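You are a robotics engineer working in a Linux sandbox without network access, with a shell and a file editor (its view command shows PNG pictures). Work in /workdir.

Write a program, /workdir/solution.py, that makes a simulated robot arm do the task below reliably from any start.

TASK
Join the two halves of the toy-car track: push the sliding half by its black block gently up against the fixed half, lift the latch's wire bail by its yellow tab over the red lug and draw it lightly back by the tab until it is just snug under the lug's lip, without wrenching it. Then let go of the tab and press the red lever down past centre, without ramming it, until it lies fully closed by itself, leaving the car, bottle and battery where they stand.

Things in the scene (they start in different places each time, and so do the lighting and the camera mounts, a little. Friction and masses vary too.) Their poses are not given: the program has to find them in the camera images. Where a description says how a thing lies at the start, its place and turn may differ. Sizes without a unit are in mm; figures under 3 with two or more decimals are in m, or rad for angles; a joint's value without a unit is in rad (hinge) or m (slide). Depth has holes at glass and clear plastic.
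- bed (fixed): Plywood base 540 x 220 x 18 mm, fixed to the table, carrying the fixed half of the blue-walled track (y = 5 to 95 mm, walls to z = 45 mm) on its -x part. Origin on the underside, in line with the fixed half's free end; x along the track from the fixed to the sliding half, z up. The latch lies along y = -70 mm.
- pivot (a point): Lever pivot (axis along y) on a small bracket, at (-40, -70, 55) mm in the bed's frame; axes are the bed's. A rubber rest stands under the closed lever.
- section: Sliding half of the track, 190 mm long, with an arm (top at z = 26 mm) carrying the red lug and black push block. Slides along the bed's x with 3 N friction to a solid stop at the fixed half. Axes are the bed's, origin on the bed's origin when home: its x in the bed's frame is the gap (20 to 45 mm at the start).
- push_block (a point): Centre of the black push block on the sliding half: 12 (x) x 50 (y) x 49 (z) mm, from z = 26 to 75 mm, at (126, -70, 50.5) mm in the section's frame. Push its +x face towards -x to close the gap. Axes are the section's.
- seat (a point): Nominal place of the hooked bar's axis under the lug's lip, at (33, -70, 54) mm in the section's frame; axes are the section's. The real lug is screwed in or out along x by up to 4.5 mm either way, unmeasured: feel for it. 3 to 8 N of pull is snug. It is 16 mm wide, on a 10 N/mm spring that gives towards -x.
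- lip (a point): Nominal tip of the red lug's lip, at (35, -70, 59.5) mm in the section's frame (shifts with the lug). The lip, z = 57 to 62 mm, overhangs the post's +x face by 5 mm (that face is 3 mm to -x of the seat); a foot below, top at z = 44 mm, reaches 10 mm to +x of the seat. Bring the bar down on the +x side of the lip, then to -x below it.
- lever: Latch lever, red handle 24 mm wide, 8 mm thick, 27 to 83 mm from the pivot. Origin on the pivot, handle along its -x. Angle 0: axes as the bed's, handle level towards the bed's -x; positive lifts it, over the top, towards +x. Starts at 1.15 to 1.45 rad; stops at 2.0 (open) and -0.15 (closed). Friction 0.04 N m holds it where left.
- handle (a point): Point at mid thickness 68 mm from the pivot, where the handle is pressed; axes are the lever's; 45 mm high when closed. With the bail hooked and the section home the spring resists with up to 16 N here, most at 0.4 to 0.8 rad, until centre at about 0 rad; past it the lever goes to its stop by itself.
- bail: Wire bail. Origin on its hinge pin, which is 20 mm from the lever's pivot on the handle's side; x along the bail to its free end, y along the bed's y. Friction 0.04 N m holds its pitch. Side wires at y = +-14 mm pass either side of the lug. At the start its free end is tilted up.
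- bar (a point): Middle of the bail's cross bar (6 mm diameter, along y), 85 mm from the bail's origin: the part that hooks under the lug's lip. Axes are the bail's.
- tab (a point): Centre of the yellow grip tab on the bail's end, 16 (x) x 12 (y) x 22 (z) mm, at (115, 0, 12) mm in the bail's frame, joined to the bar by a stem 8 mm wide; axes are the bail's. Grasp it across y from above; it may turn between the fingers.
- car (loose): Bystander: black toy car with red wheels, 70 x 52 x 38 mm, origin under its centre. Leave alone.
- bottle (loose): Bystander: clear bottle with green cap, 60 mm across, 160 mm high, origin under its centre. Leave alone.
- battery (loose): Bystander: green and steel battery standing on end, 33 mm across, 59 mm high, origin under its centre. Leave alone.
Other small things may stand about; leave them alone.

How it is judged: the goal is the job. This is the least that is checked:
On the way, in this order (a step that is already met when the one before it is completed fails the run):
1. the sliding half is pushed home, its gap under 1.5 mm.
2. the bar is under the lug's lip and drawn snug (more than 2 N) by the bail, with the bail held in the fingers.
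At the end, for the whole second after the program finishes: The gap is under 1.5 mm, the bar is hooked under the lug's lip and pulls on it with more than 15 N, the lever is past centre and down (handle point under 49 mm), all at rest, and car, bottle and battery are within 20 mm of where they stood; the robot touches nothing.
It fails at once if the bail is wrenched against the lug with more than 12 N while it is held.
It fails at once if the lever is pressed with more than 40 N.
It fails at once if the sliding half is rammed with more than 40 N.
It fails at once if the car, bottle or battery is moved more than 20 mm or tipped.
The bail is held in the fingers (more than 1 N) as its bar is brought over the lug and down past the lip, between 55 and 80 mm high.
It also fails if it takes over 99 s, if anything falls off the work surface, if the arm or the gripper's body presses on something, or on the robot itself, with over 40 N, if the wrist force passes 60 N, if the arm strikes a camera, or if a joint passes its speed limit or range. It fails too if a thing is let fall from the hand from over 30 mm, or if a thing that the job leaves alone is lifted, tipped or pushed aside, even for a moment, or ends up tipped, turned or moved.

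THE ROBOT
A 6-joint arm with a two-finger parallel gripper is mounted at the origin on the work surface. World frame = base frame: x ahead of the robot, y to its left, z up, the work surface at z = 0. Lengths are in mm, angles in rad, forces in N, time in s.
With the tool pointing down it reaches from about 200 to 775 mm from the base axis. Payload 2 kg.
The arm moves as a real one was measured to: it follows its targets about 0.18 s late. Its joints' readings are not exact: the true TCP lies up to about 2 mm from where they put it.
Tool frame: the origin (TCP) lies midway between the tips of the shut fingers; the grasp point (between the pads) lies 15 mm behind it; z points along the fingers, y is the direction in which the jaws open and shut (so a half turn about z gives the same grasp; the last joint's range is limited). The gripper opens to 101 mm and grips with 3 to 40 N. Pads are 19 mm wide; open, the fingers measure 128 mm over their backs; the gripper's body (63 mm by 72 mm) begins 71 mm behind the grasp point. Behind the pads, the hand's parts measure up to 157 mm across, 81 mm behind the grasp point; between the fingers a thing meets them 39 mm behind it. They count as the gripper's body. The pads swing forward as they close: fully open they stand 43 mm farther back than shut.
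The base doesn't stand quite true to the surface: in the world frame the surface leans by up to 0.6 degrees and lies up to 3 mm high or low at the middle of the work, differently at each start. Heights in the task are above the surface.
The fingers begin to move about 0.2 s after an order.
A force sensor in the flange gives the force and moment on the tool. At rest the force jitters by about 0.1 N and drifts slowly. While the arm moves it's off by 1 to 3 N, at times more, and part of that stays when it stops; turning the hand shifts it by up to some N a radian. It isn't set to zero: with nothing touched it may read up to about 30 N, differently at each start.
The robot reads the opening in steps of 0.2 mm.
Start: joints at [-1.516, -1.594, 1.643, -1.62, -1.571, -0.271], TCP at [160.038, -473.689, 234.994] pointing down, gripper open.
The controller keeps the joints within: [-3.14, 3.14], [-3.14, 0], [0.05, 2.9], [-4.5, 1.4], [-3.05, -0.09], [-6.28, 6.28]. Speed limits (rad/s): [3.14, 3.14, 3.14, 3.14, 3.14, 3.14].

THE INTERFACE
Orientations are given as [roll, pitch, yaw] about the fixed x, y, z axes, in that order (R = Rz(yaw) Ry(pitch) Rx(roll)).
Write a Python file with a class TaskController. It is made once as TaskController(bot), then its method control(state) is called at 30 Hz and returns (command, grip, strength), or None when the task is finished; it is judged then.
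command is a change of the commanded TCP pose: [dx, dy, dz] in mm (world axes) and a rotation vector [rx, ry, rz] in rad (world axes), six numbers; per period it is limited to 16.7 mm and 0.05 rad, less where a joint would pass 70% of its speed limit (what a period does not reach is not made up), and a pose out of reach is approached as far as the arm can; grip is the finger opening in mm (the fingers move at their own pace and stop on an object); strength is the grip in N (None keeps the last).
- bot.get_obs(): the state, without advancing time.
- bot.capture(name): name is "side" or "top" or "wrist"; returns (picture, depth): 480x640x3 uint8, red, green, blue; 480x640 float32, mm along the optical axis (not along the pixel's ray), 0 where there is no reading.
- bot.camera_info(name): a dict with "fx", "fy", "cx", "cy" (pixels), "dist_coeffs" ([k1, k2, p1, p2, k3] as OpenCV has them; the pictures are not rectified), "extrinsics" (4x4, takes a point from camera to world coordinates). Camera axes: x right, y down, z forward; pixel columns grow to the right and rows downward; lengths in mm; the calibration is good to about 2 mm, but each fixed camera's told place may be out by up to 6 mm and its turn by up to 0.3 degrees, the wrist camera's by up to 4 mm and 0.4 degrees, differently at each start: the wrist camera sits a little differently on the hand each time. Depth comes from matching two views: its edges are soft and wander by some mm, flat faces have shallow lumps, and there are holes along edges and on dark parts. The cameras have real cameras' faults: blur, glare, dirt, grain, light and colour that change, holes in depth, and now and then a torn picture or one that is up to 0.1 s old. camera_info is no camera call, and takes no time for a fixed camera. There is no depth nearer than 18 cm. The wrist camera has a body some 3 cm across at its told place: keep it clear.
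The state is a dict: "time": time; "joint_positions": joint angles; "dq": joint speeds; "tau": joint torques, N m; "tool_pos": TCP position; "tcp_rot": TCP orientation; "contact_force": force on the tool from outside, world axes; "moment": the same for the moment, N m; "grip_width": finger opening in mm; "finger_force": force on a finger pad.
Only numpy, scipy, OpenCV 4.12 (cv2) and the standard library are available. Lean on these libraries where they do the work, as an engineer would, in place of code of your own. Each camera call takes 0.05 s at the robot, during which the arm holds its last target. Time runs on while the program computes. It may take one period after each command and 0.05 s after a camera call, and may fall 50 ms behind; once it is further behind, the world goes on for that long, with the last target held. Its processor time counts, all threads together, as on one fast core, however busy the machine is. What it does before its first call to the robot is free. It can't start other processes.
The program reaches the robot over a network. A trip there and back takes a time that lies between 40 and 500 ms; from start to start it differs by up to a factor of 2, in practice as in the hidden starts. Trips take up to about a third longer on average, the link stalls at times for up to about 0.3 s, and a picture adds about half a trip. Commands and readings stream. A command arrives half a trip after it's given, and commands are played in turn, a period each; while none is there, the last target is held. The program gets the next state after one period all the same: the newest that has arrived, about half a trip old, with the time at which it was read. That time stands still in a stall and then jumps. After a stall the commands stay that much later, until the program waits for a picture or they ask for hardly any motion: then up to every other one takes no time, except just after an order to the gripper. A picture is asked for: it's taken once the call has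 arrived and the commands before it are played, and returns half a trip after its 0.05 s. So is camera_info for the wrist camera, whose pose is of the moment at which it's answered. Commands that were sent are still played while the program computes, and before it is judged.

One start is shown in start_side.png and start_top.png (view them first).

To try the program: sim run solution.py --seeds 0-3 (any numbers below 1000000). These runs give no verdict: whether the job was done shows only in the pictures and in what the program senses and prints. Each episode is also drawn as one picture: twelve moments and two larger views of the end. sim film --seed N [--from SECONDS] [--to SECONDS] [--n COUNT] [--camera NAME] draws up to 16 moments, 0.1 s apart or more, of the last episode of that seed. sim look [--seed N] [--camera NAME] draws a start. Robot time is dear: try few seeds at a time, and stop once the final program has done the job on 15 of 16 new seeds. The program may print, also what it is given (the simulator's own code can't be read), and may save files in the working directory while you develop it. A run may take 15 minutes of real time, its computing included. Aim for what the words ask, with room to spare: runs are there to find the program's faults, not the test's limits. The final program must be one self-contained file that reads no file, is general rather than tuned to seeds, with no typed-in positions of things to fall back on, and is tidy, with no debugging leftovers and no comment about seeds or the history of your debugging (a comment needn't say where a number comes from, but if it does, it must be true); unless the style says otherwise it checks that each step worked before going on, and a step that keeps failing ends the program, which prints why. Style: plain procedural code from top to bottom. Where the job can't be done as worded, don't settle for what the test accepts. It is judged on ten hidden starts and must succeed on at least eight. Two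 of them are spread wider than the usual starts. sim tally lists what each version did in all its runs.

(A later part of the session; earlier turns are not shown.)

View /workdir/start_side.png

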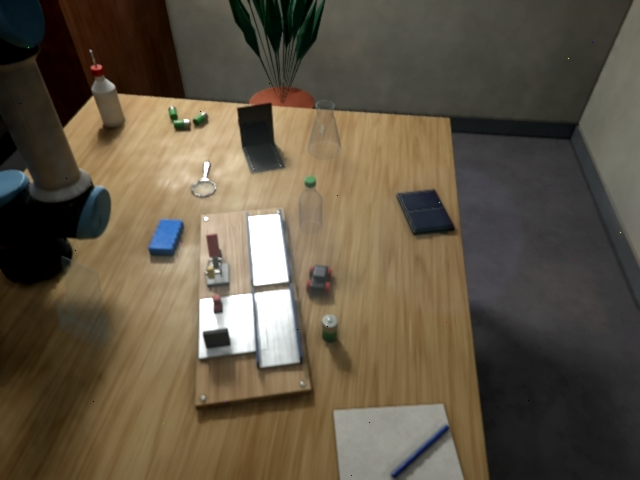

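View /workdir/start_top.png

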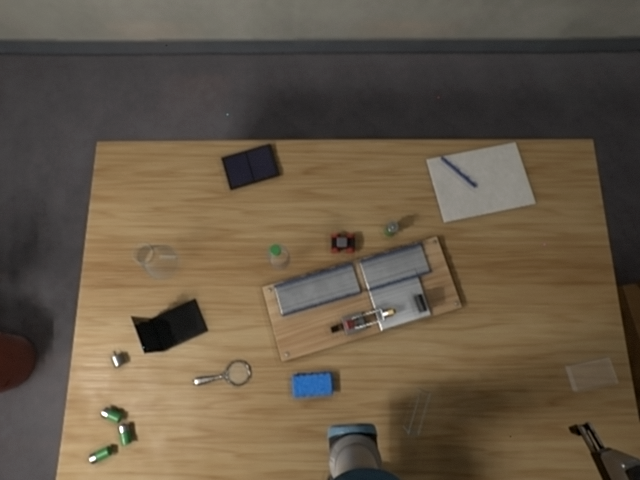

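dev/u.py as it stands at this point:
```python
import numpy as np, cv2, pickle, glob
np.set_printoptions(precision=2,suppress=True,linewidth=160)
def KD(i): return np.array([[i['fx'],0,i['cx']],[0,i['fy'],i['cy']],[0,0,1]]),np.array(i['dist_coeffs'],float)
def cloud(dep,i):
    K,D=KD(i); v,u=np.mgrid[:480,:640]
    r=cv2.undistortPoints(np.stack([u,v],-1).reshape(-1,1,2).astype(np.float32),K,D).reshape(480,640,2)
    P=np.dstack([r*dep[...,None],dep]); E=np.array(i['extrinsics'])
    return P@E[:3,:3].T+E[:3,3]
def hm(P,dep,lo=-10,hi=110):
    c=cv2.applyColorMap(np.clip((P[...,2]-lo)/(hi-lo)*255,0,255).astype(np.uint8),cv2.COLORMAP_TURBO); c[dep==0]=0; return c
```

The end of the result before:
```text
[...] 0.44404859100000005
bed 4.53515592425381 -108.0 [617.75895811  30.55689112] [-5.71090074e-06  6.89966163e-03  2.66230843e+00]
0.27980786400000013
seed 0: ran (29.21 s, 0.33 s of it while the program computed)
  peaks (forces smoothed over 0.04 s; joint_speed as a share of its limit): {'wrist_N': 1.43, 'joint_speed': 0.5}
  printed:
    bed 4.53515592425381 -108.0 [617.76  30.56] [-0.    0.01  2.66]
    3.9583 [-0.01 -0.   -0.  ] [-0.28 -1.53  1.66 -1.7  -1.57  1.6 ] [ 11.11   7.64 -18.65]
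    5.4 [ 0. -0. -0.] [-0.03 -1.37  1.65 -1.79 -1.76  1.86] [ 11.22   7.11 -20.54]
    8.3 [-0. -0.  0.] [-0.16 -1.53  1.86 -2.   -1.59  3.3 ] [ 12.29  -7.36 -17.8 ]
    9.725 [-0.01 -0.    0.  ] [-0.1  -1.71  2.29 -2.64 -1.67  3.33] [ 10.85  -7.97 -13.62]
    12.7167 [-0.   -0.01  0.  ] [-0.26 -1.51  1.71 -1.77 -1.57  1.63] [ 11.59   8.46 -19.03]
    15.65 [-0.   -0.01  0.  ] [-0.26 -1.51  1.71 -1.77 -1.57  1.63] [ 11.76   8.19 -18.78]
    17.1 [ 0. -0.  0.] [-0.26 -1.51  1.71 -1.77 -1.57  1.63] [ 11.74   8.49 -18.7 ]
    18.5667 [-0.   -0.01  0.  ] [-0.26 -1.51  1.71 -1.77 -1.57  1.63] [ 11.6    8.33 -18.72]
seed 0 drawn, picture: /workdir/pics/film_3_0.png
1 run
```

```bash
cd /workdir; cat > dev/v1.py <<'E'
import sys; sys.path.insert(0,'dev')
from u import *
d=pickle.load(open(sys.argv[1],'rb'))
V=d['views']
I=[v[0][...,::-1] for v in V]; H=[hm(cloud(v[1],v[2]),v[1],0,140) for v in V]
cv2.imwrite('m.png',np.vstack([np.hstack(I[0:3]),np.hstack(H[0:3]),np.hstack([I[3],I[5],I[7]]),np.hstack([H[3],H[5],H[7]])]))
o,B=d['bed']
for s,p in d['log'][-280::4]: print('%.2f'%s['time'],(p-o)@B,(s['tool_pos']-o)@B,s['contact_force']@B,s['moment']@B)
E
python3 dev/v1.py data/c1_617.pkl
```

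View /workdir/m.png

```text
18.06 [ 58.5 -78.  174. ] [ 58.49 -78.   174.  ] [-11.42   8.58 -18.96] [0.11 0.44 0.13]
18.58 [ 58.17 -78.   174.  ] [ 58.49 -78.   174.  ] [-11.36   8.57 -18.75] [0.11 0.44 0.13]
18.74 [ 56.83 -78.   174.  ] [ 58.5 -78.  174. ] [-11.36   8.5  -18.71] [0.1  0.44 0.12]
18.88 [ 55.5 -78.  174. ] [ 58.12 -78.   173.99] [-11.29   8.72 -18.88] [0.12 0.43 0.12]
19.00 [ 54.17 -78.   174.  ] [ 57.21 -77.99 174.  ] [-10.33   9.06 -18.9 ] [0.12 0.41 0.13]
19.14 [ 52.83 -78.   174.  ] [ 55.95 -78.   174.  ] [-10.73   9.01 -18.72] [0.12 0.42 0.13]
19.27 [ 51.5 -78.  174. ] [ 54.74 -78.   174.  ] [-11.09   8.6  -18.95] [0.11 0.42 0.12]
19.41 [ 50.17 -78.   174.  ] [ 53.34 -78.   174.  ] [-10.65   8.6  -19.26] [0.11 0.41 0.13]
19.52 [ 48.83 -78.   174.  ] [ 52.26 -78.   174.  ] [-10.98   9.07 -18.45] [0.13 0.41 0.12]
19.67 [ 47.5 -78.  174. ] [ 50.76 -78.   173.99] [-11.61   8.66 -18.49] [0.13 0.44 0.13]
19.81 [ 46.17 -78.   174.  ] [ 49.34 -78.   174.  ] [-10.88   9.09 -18.49] [0.13 0.41 0.13]
19.94 [ 44.83 -78.   174.  ] [ 48.01 -78.   174.  ] [-10.79   8.72 -18.4 ] [0.12 0.41 0.12]
20.07 [ 43.5 -78.  174. ] [ 46.67 -78.   173.99] [-11.55   8.96 -18.5 ] [0.11 0.44 0.13]
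20.20 [ 43.5 -78.  174. ] [ 45.42 -78.   174.  ] [-10.96   8.93 -18.26] [0.12 0.42 0.12]
20.34 [ 43.5 -78.  174. ] [ 44.14 -78.   174.  ] [-10.52   9.11 -18.58] [0.12 0.41 0.13]
20.48 [ 43.5 -78.  174. ] [ 43.66 -78.   174.  ] [-10.58   9.36 -18.67] [0.14 0.41 0.13]
20.62 [ 43.5 -78.  174. ] [ 43.54 -78.   173.99] [-10.67   9.47 -18.85] [0.14 0.42 0.12]
20.74 [ 43.5 -78.  174. ] [ 43.5 -78.  174. ] [-10.56   9.36 -18.9 ] [0.15 0.42 0.13]
20.88 [ 43.5 -78.  174. ] [ 43.49 -78.   174.  ] [-10.55   9.42 -18.66] [0.15 0.41 0.14]
20.98 [ 43.9 -78.  174. ] [ 43.5 -78.  174. ] [-10.52   9.44 -18.58] [0.14 0.41 0.12]
21.13 [ 44.3 -78.  174. ] [ 43.55 -77.99 174.  ] [-10.73   9.45 -18.83] [0.14 0.39 0.11]
21.28 [ 44.7 -78.  174. ] [ 43.82 -78.   174.  ] [-11.17   9.17 -18.47] [0.14 0.42 0.13]
21.40 [ 45.1 -78.  174. ] [ 44.12 -78.   174.  ] [-11.25   9.19 -18.32] [0.13 0.42 0.13]
21.55 [ 45.5 -78.  174. ] [ 44.57 -78.01 173.99] [-11.47   8.65 -18.75] [0.13 0.43 0.13]
21.68 [ 45.9 -78.  174. ] [ 44.94 -78.   174.  ] [-11.3    9.07 -19.2 ] [0.13 0.42 0.13]
21.79 [ 46.3 -78.  174. ] [ 45.3 -78.  174. ] [-11.92   9.1  -18.83] [0.13 0.44 0.14]
21.93 [ 46.7 -78.  174. ] [ 45.72 -78.   174.  ] [-11.54   9.14 -18.17] [0.14 0.43 0.14]
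22.08 [ 47.1 -78.  174. ] [ 46.17 -78.   174.  ] [-11.47   8.98 -18.37] [0.12 0.45 0.14]
22.15 [ 47.5 -78.  174. ] [ 46.37 -78.   174.  ] [-11.57   8.74 -18.84] [0.13 0.44 0.13]
22.15 [ 47.9 -78.  174. ] [ 46.37 -78.   174.  ] [-11.57   8.74 -18.84] [0.13 0.44 0.13]
22.48 [ 48. -78. 174.] [ 47.13 -78.   174.  ] [-11.83   9.08 -18.66] [0.12 0.44 0.12]
22.61 [ 48. -78. 174.] [ 47.52 -78.   174.  ] [-11.38   8.47 -18.58] [0.12 0.43 0.13]
22.73 [ 48. -78. 174.] [ 47.83 -78.   174.  ] [-11.27   8.97 -19.08] [0.12 0.43 0.13]
22.88 [ 48. -78. 174.] [ 47.96 -78.   174.  ] [-11.8    8.84 -18.82] [0.13 0.44 0.14]
23.02 [ 48. -78. 174.] [ 47.99 -78.   174.  ] [-11.61   9.01 -18.66] [0.12 0.44 0.14]
23.12 [ 48. -78. 174.] [ 47.99 -78.   174.  ] [-11.49   8.95 -18.64] [0.14 0.46 0.14]
23.27 [ 47.9 -78.  174. ] [ 47.99 -78.   174.  ] [-11.73   9.   -18.96] [0.14 0.44 0.14]
23.40 [ 47.77 -78.   174.  ] [ 47.99 -78.   174.  ] [-11.59   9.06 -18.75] [0.12 0.43 0.13]
23.54 [ 47.63 -78.   174.  ] [ 47.89 -78.01 173.99] [-11.69   8.96 -18.64] [0.12 0.44 0.13]
23.68 [ 47.5 -78.  174. ] [ 47.8 -78.  174. ] [-11.16   8.82 -18.65] [0.11 0.43 0.14]
23.79 [ 47.37 -78.   174.  ] [ 47.69 -78.   174.  ] [-11.34   8.96 -18.71] [0.13 0.42 0.14]
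23.93 [ 47.23 -78.   174.  ] [ 47.56 -78.01 174.  ] [-11.37   9.13 -19.07] [0.12 0.44 0.13]
24.06 [ 47.1 -78.  174. ] [ 47.43 -78.   173.99] [-11.23   9.03 -19.3 ] [0.12 0.43 0.14]
24.06 [ 46.97 -78.   174.  ] [ 47.43 -78.   173.99] [-11.23   9.03 -19.3 ] [0.12 0.43 0.14]
24.33 [ 46.83 -78.   174.  ] [ 47.2 -78.  174. ] [-11.01   9.44 -18.96] [0.14 0.42 0.14]
24.48 [ 46.7 -78.  174. ] [ 47.14 -78.   174.  ] [-10.96   9.13 -18.95] [0.13 0.43 0.13]
24.60 [ 46.57 -78.   174.  ] [ 46.98 -78.   174.  ] [-11.35   9.18 -18.74] [0.13 0.44 0.12]
24.74 [ 46.5 -78.  174. ] [ 46.78 -78.   173.99] [-10.94   8.65 -18.7 ] [0.12 0.42 0.11]
24.88 [ 46.5 -78.  174. ] [ 46.61 -78.   174.  ] [-11.27   8.6  -18.78] [0.11 0.43 0.12]
24.99 [ 46.5 -78.  174. ] [ 46.53 -78.   174.  ] [-11.     8.64 -18.79] [0.11 0.42 0.13]
25.14 [ 46.5 -78.  174. ] [ 46.5 -78.  174. ] [-11.02   8.79 -18.77] [0.1  0.42 0.13]
25.27 [ 46.5 -78.  174. ] [ 46.5 -78.  174. ] [-11.06   8.79 -18.99] [0.11 0.41 0.12]
25.41 [ 46.5 -78.  174. ] [ 46.5 -78.  174. ] [-11.33   8.66 -18.9 ] [0.12 0.43 0.14]
25.52 [ 46.54 -78.   174.  ] [ 46.49 -78.   174.  ] [-11.22   8.82 -18.93] [0.12 0.43 0.13]
25.67 [ 46.62 -78.   174.  ] [ 46.49 -78.   174.  ] [-11.12   8.88 -18.84] [0.12 0.42 0.13]
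25.78 [ 46.7 -78.  174. ] [ 46.53 -78.   173.99] [-11.34   8.82 -18.72] [0.11 0.42 0.13]
25.78 [ 46.78 -78.   174.  ] [ 46.53 -78.   173.99] [-11.34   8.82 -18.72] [0.11 0.42 0.13]
26.07 [ 46.86 -78.   174.  ] [ 46.64 -78.   173.99] [-11.13   8.88 -18.63] [0.11 0.43 0.14]
26.21 [ 46.94 -78.   174.  ] [ 46.7 -78.  174. ] [-10.94   8.78 -18.75] [0.11 0.4  0.13]
26.33 [ 47.02 -78.   174.  ] [ 46.81 -78.   174.  ] [-10.98   8.82 -18.75] [0.11 0.42 0.13]
26.46 [ 47.1 -78.  174. ] [ 46.89 -78.   174.  ] [-10.9    8.58 -18.66] [0.11 0.41 0.13]
26.61 [ 47.18 -78.   174.  ] [ 46.99 -78.   174.  ] [-10.72   8.76 -18.67] [0.13 0.41 0.14]
26.73 [ 47.26 -78.   174.  ] [ 47.06 -78.   173.99] [-10.69   8.64 -18.87] [0.1  0.41 0.11]
26.86 [ 47.34 -78.   174.  ] [ 47.14 -78.   174.  ] [-10.6    8.55 -18.82] [0.12 0.41 0.12]
26.92 [ 47.4 -78.  174. ] [ 47.18 -78.   174.  ] [-10.64   8.69 -18.91] [0.11 0.41 0.13]
27.12 [ 47.4 -78.  174. ] [ 47.29 -78.   173.99] [-10.68   8.77 -19.04] [0.12 0.41 0.13]
27.27 [ 47.4 -78.  174. ] [ 47.33 -78.01 174.  ] [-10.86   8.89 -18.88] [0.12 0.41 0.12]
27.40 [ 47.4 -78.  174. ] [ 47.37 -78.   174.  ] [-10.79   8.96 -18.95] [0.12 0.41 0.13]
27.55 [ 47.4 -78.  174. ] [ 47.39 -78.   174.  ] [-10.82   8.76 -18.91] [0.12 0.43 0.13]
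27.68 [ 47.4 -78.  174. ] [ 47.4 -78.  174. ] [-10.98   8.79 -18.97] [0.11 0.41 0.13]
```

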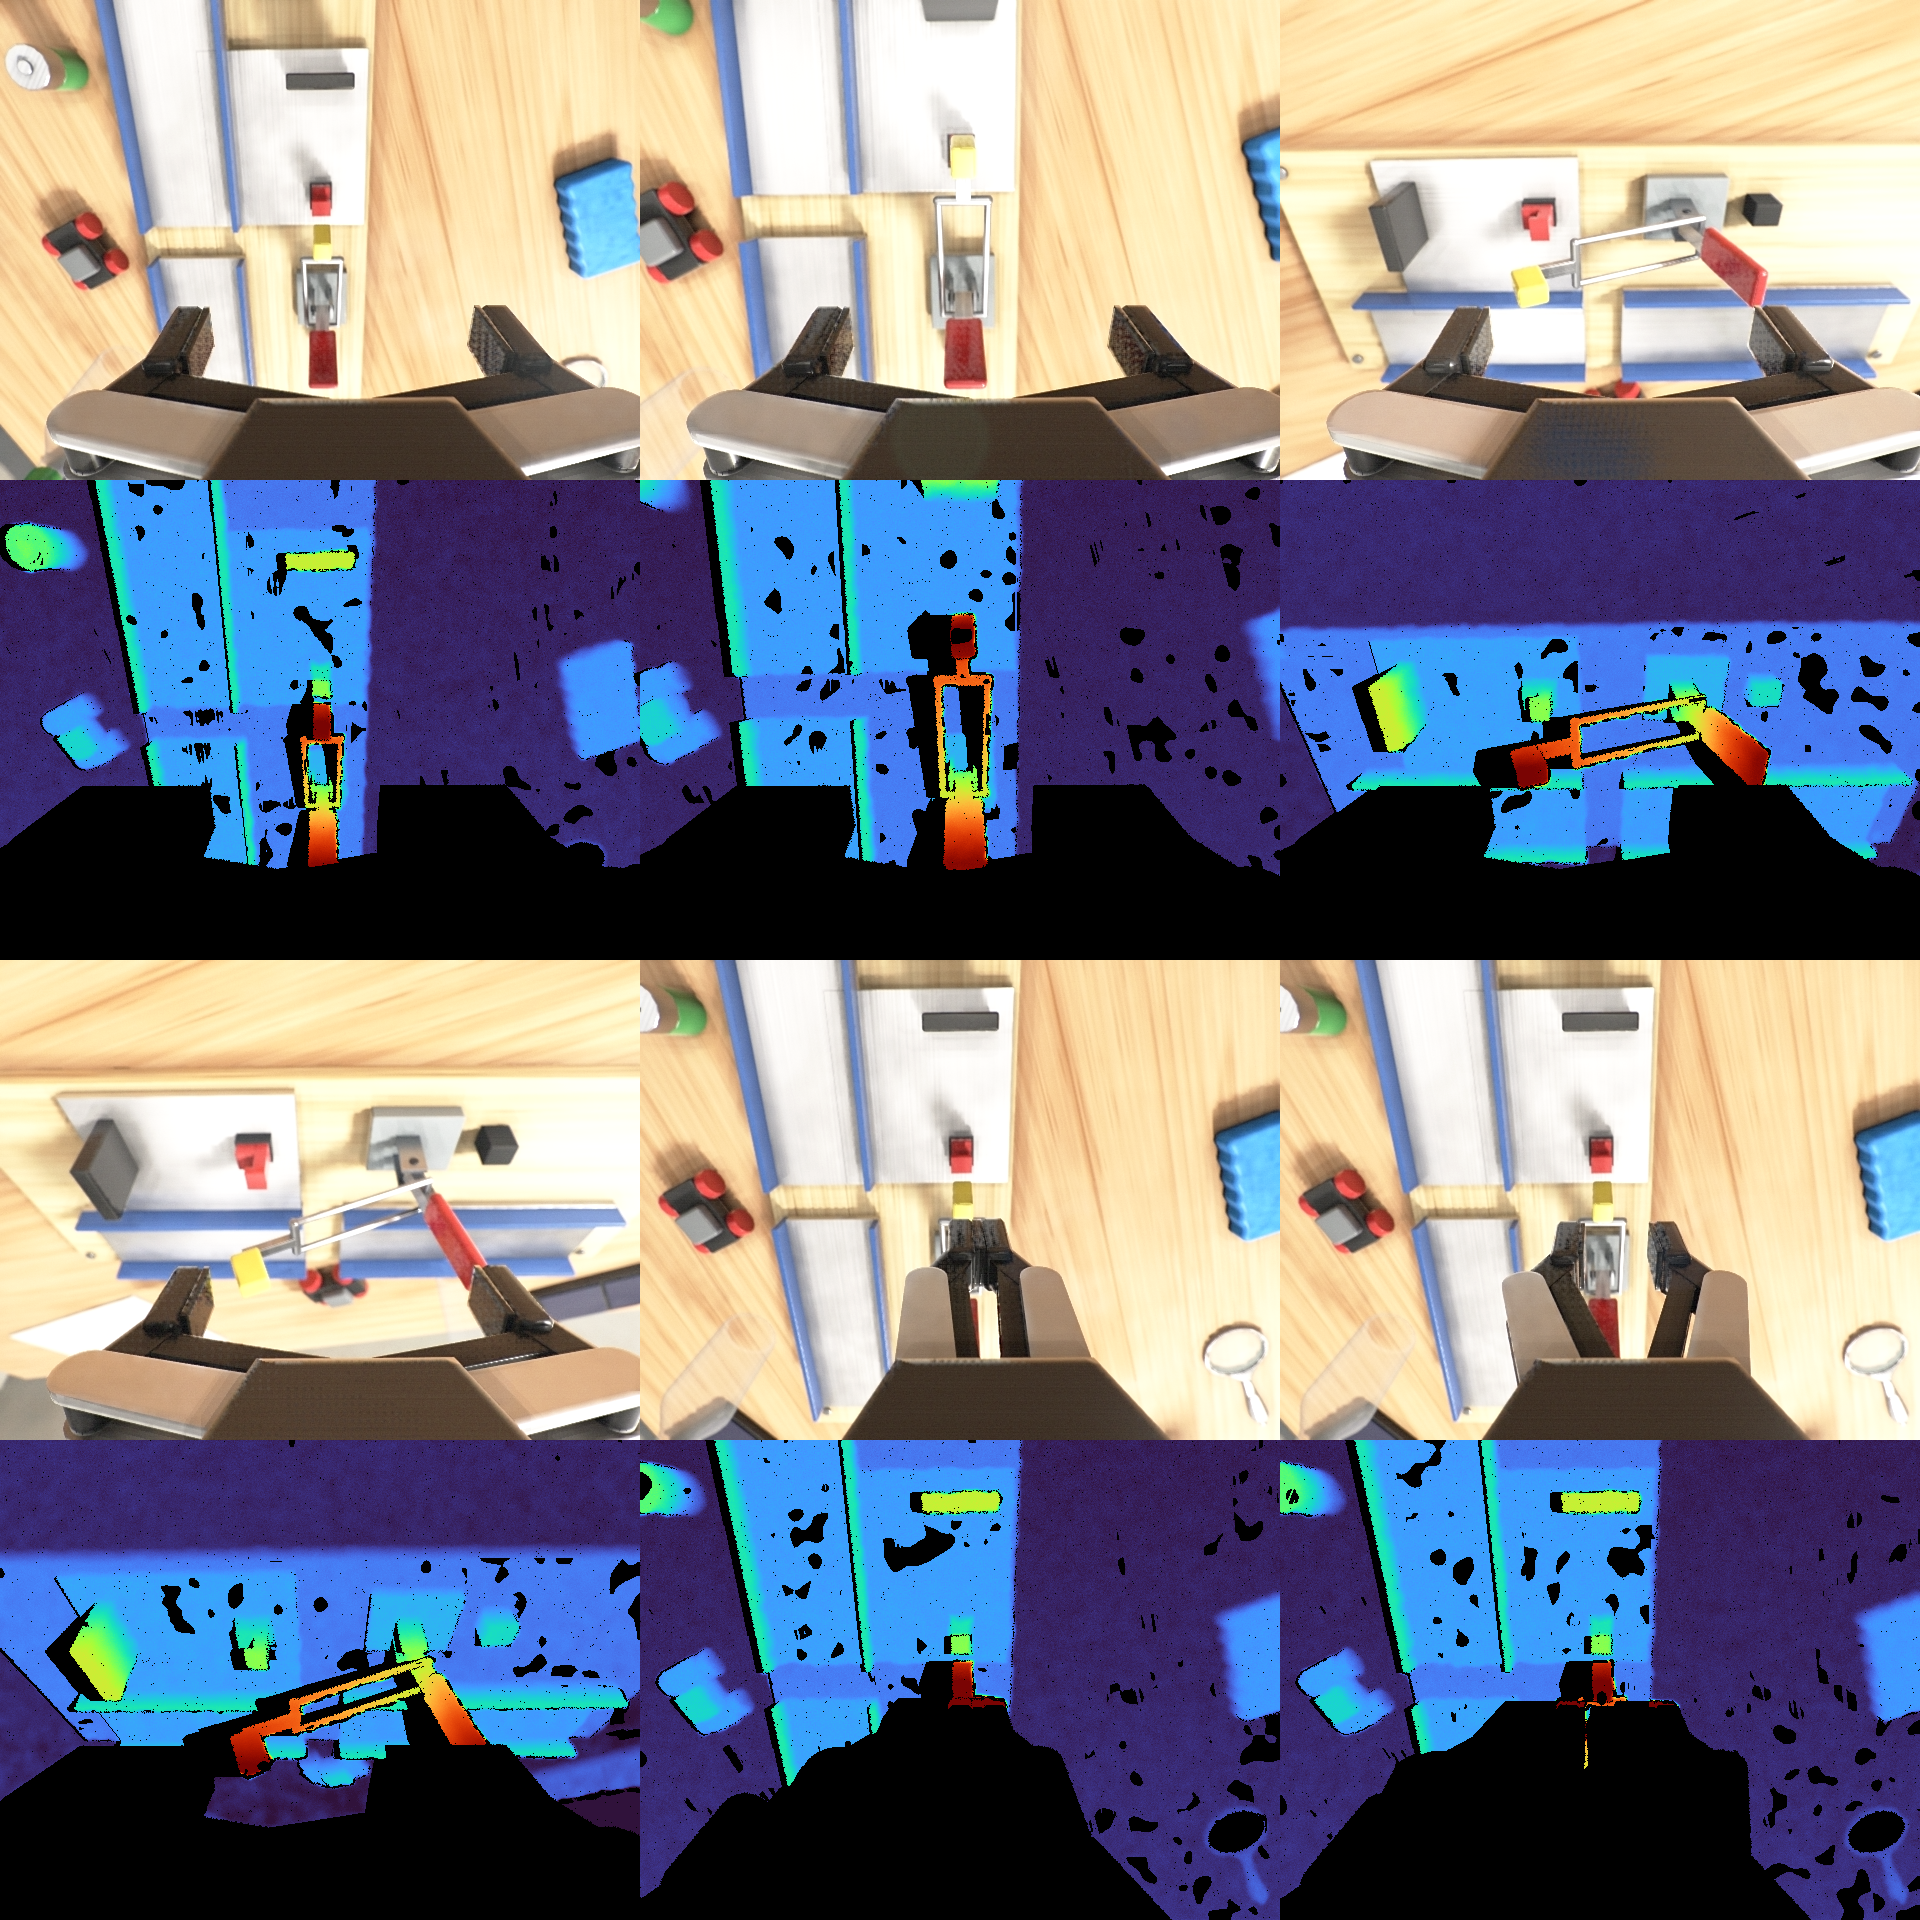

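```bash
cd /workdir; cat > dev/v2.py <<'E'
import sys; sys.path.insert(0,'dev')
from u import *
d=pickle.load(open(sys.argv[1],'rb'))
o,B=d['bed']; rows=[]; S=5
for v in d['views'][:4]:
    P=(cloud(v[1],v[2])-o)@B; k=(v[1]>0)&(abs(P[...,1]+70)<22)&(P[...,2]>10)
    p=P[k];c=v[0][k][:,::-1]
    im=np.full((135*S,320*S,3),(90,60,40),np.uint8)
    for x in range(-130,190,10): cv2.line(im,((x+130)*S,0),((x+130)*S,135*S),(130,100,80) if x%50 else (0,0,0))
    for z in range(10,150,10): cv2.line(im,(0,(145-z)*S),(320*S,(145-z)*S),(130,100,80) if z%50 else (0,0,0))
    for a,b in zip(p,c): cv2.circle(im,(int((a[0]+130)*S),int((145-a[2])*S)),1,b.tolist(),-1)
    rows.append(im)
cv2.imwrite('m.png',np.vstack([rows[i] for i in (0,2,3)]))
V=d['views']
cv2.imwrite('m2.png',np.vstack([cv2.resize(V[i][0][100:350,80:520,::-1],None,fx=3.5,fy=3.5,interpolation=cv2.INTER_CUBIC) for i in (2,3)]))
E
python3 dev/v2.py data/c1_617.pkl
```

View /workdir/m.png

View /workdir/m2.png

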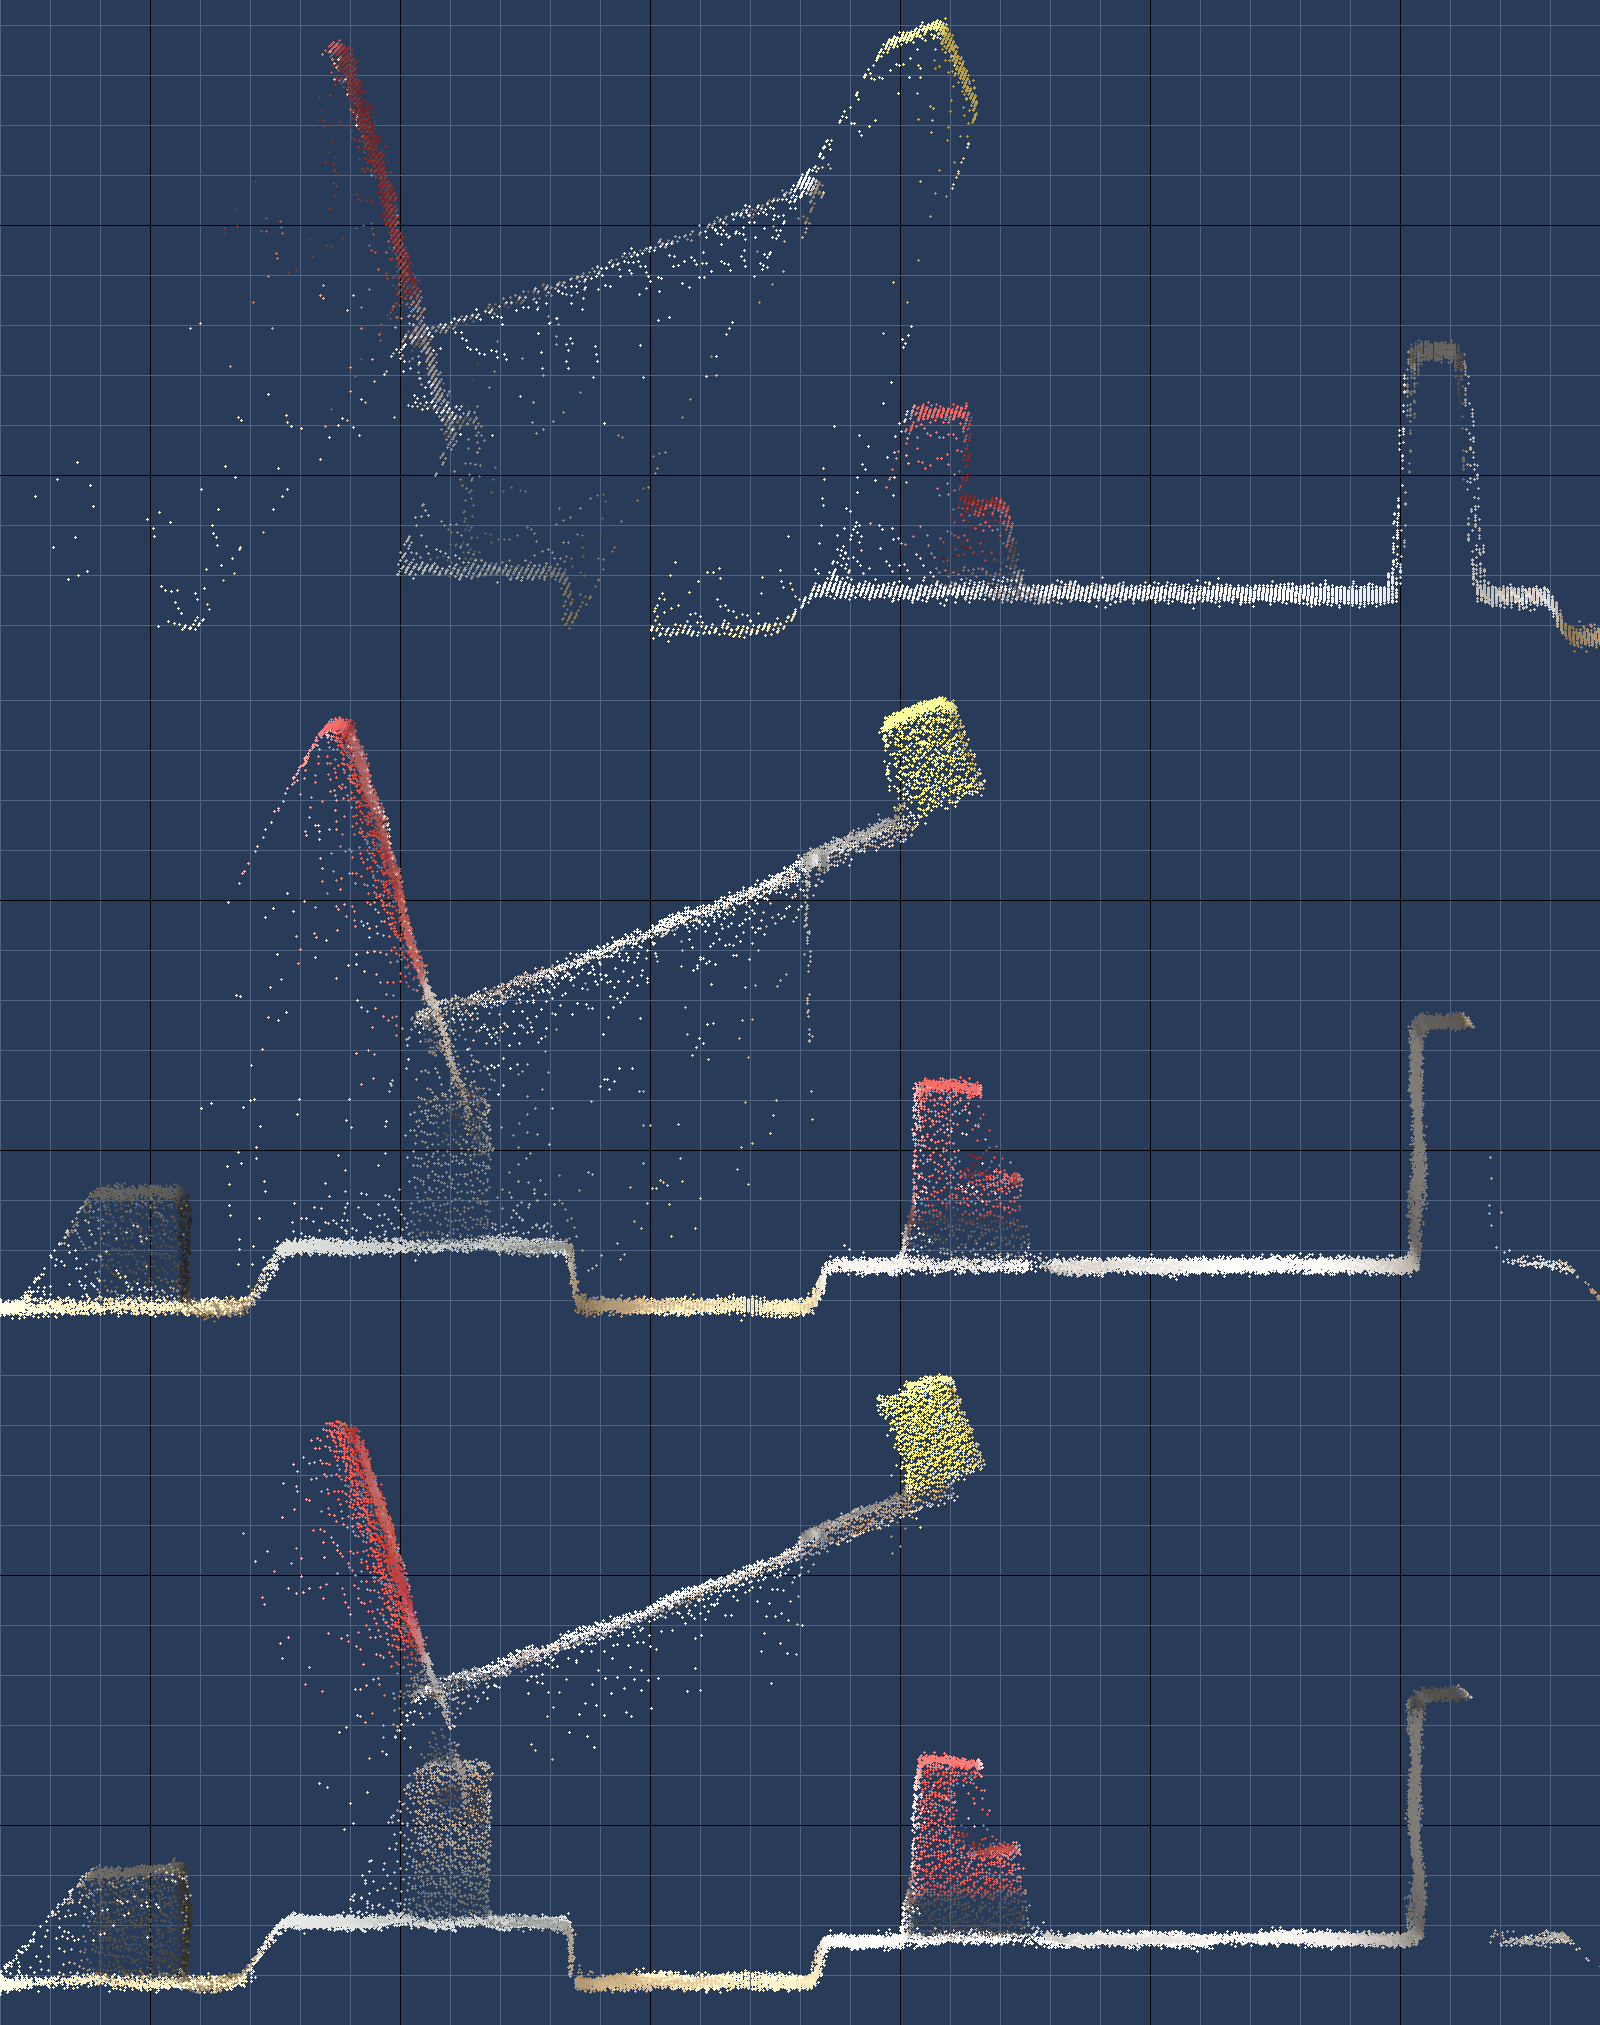

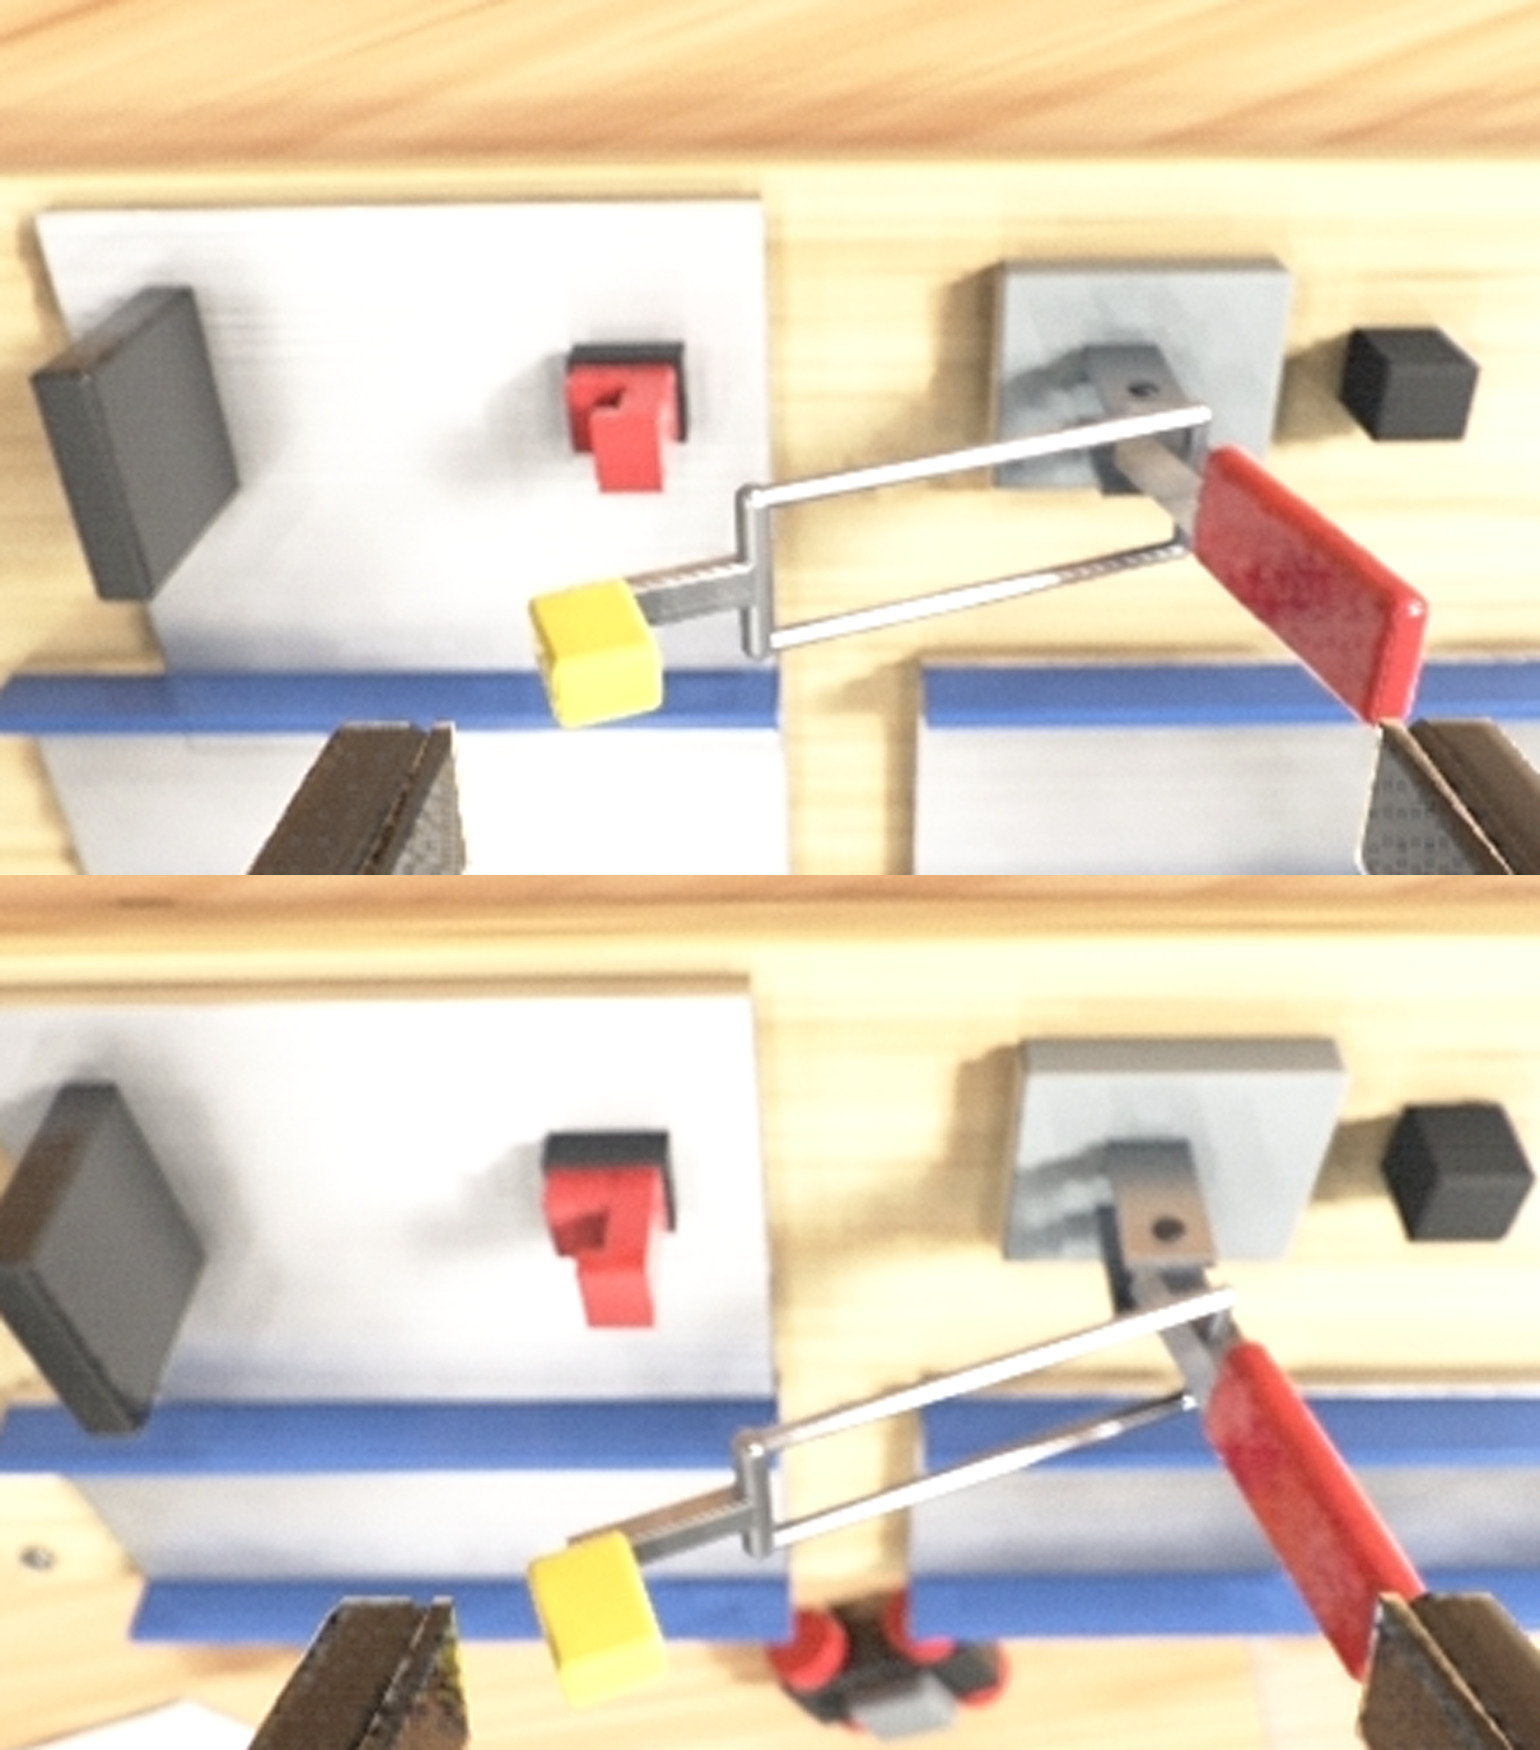

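```bash
cd /workdir; cat > dev/v3.py <<'E'
import sys; sys.path.insert(0,'dev')
from u import *
d=pickle.load(open(sys.argv[1],'rb'))
o,B=d['bed']; rows=[]; S=5
for v,(x0,x1) in [(d['views'][i],r) for i,r in ((0,(70,140)),(2,(70,140)),(2,(-70,-55)),(3,(-70,-55)),(2,(-110,-96)),(3,(-45,-35)),(3,(54,70)))]:
    P=(cloud(v[1],v[2])-o)@B; k=(v[1]>0)&(P[...,0]>x0)&(P[...,0]<x1)
    p=P[k];c=v[0][k][:,::-1]
    im=np.full((60*S,260*S,3),(90,60,40),np.uint8)
    for x in range(-130,190,10): cv2.line(im,((x+130)*S,0),((x+130)*S,135*S),(130,100,80) if x%50 else (0,0,0))
    for z in range(10,150,10): cv2.line(im,(0,(65-z)*S),(320*S,(65-z)*S),(130,100,80) if z%50 else (0,0,0))
    for a,b in zip(p,c): cv2.circle(im,(int((a[1]+130)*S),int((65-a[2])*S)),1,b.tolist(),-1)
    rows.append(im)
cv2.imwrite('m.png',np.vstack(rows))
L=d['log']
for s,p in L:
    if 12.6<s['time']<16.8: print('%.2f %.1f'%(s['time'],s['grip_width']),end=' | ')
E
python3 dev/v3.py data/c1_617.pkl
```

View /workdir/m.png

```text
12.72 100.8 | 12.75 100.8 | 12.78 100.8 | 12.81 100.8 | 12.82 100.8 | 12.88 100.8 | 12.91 100.8 | 12.93 100.8 | 12.97 100.8 | 13.00 100.8 | 13.04 100.8 | 13.07 99.2 | 13.11 97.1 | 13.14 94.7 | 13.18 91.8 | 13.21 88.5 | 13.24 85.0 | 13.28 81.0 | 13.32 75.4 | 13.34 71.8 | 13.38 65.6 | 13.41 61.6 | 13.44 56.2 | 13.47 51.8 | 13.51 44.3 | 13.54 38.9 | 13.56 36.6 | 13.59 32.3 | 13.63 27.0 | 13.67 22.7 | 13.70 18.6 | 13.74 13.3 | 13.78 9.0 | 13.80 5.8 | 13.84 0.8 | 13.88 0.0 | 13.89 0.0 | 13.93 0.0 | 13.96 -0.0 | 13.98 -0.0 | 14.04 -0.0 | 14.08 -0.0 | 14.11 -0.0 | 14.14 -0.0 | 14.17 -0.0 | 14.21 -0.0 | 14.24 -0.0 | 14.28 -0.0 | 14.30 -0.0 | 14.34 -0.0 | 14.37 -0.0 | 14.40 -0.0 | 14.44 -0.0 | 14.48 -0.0 | 14.51 -0.0 | 14.52 -0.0 | 14.57 -0.0 | 14.59 -0.0 | 14.64 -0.0 | 14.68 -0.0 | 14.70 -0.0 | 14.73 -0.0 | 14.76 -0.0 | 14.81 -0.0 | 14.82 -0.0 | 14.88 -0.0 | 14.91 -0.0 | 14.93 -0.0 | 14.97 -0.0 | 15.01 -0.0 | 15.04 -0.0 | 15.07 -0.0 | 15.11 -0.0 | 15.14 -0.0 | 15.18 -0.0 | 15.20 -0.0 | 15.22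 -0.0 | 15.65 -0.0 | 15.68 -0.0 | 15.72 -0.0 | 15.76 -0.0 | 15.80 -0.0 | 15.82 -0.0 | 15.87 -0.0 | 15.90 -0.0 | 15.93 -0.0 | 15.97 -0.0 | 16.01 1.1 | 16.03 4.0 | 16.07 9.3 | 16.11 13.4 | 16.13 16.6 | 16.16 19.8 | 16.20 25.1 | 16.23 28.3 | 16.27 29.9 | 16.30 29.9 | 16.33 29.9 | 16.35 29.9 | 16.38 29.9 | 16.40 29.9 | 16.40 29.9 | 16.50 29.9 | 16.53 29.9 | 16.56 29.9 | 16.60 29.9 | 16.62 29.9 | 16.66 29.9 | 16.69 29.9 |
```

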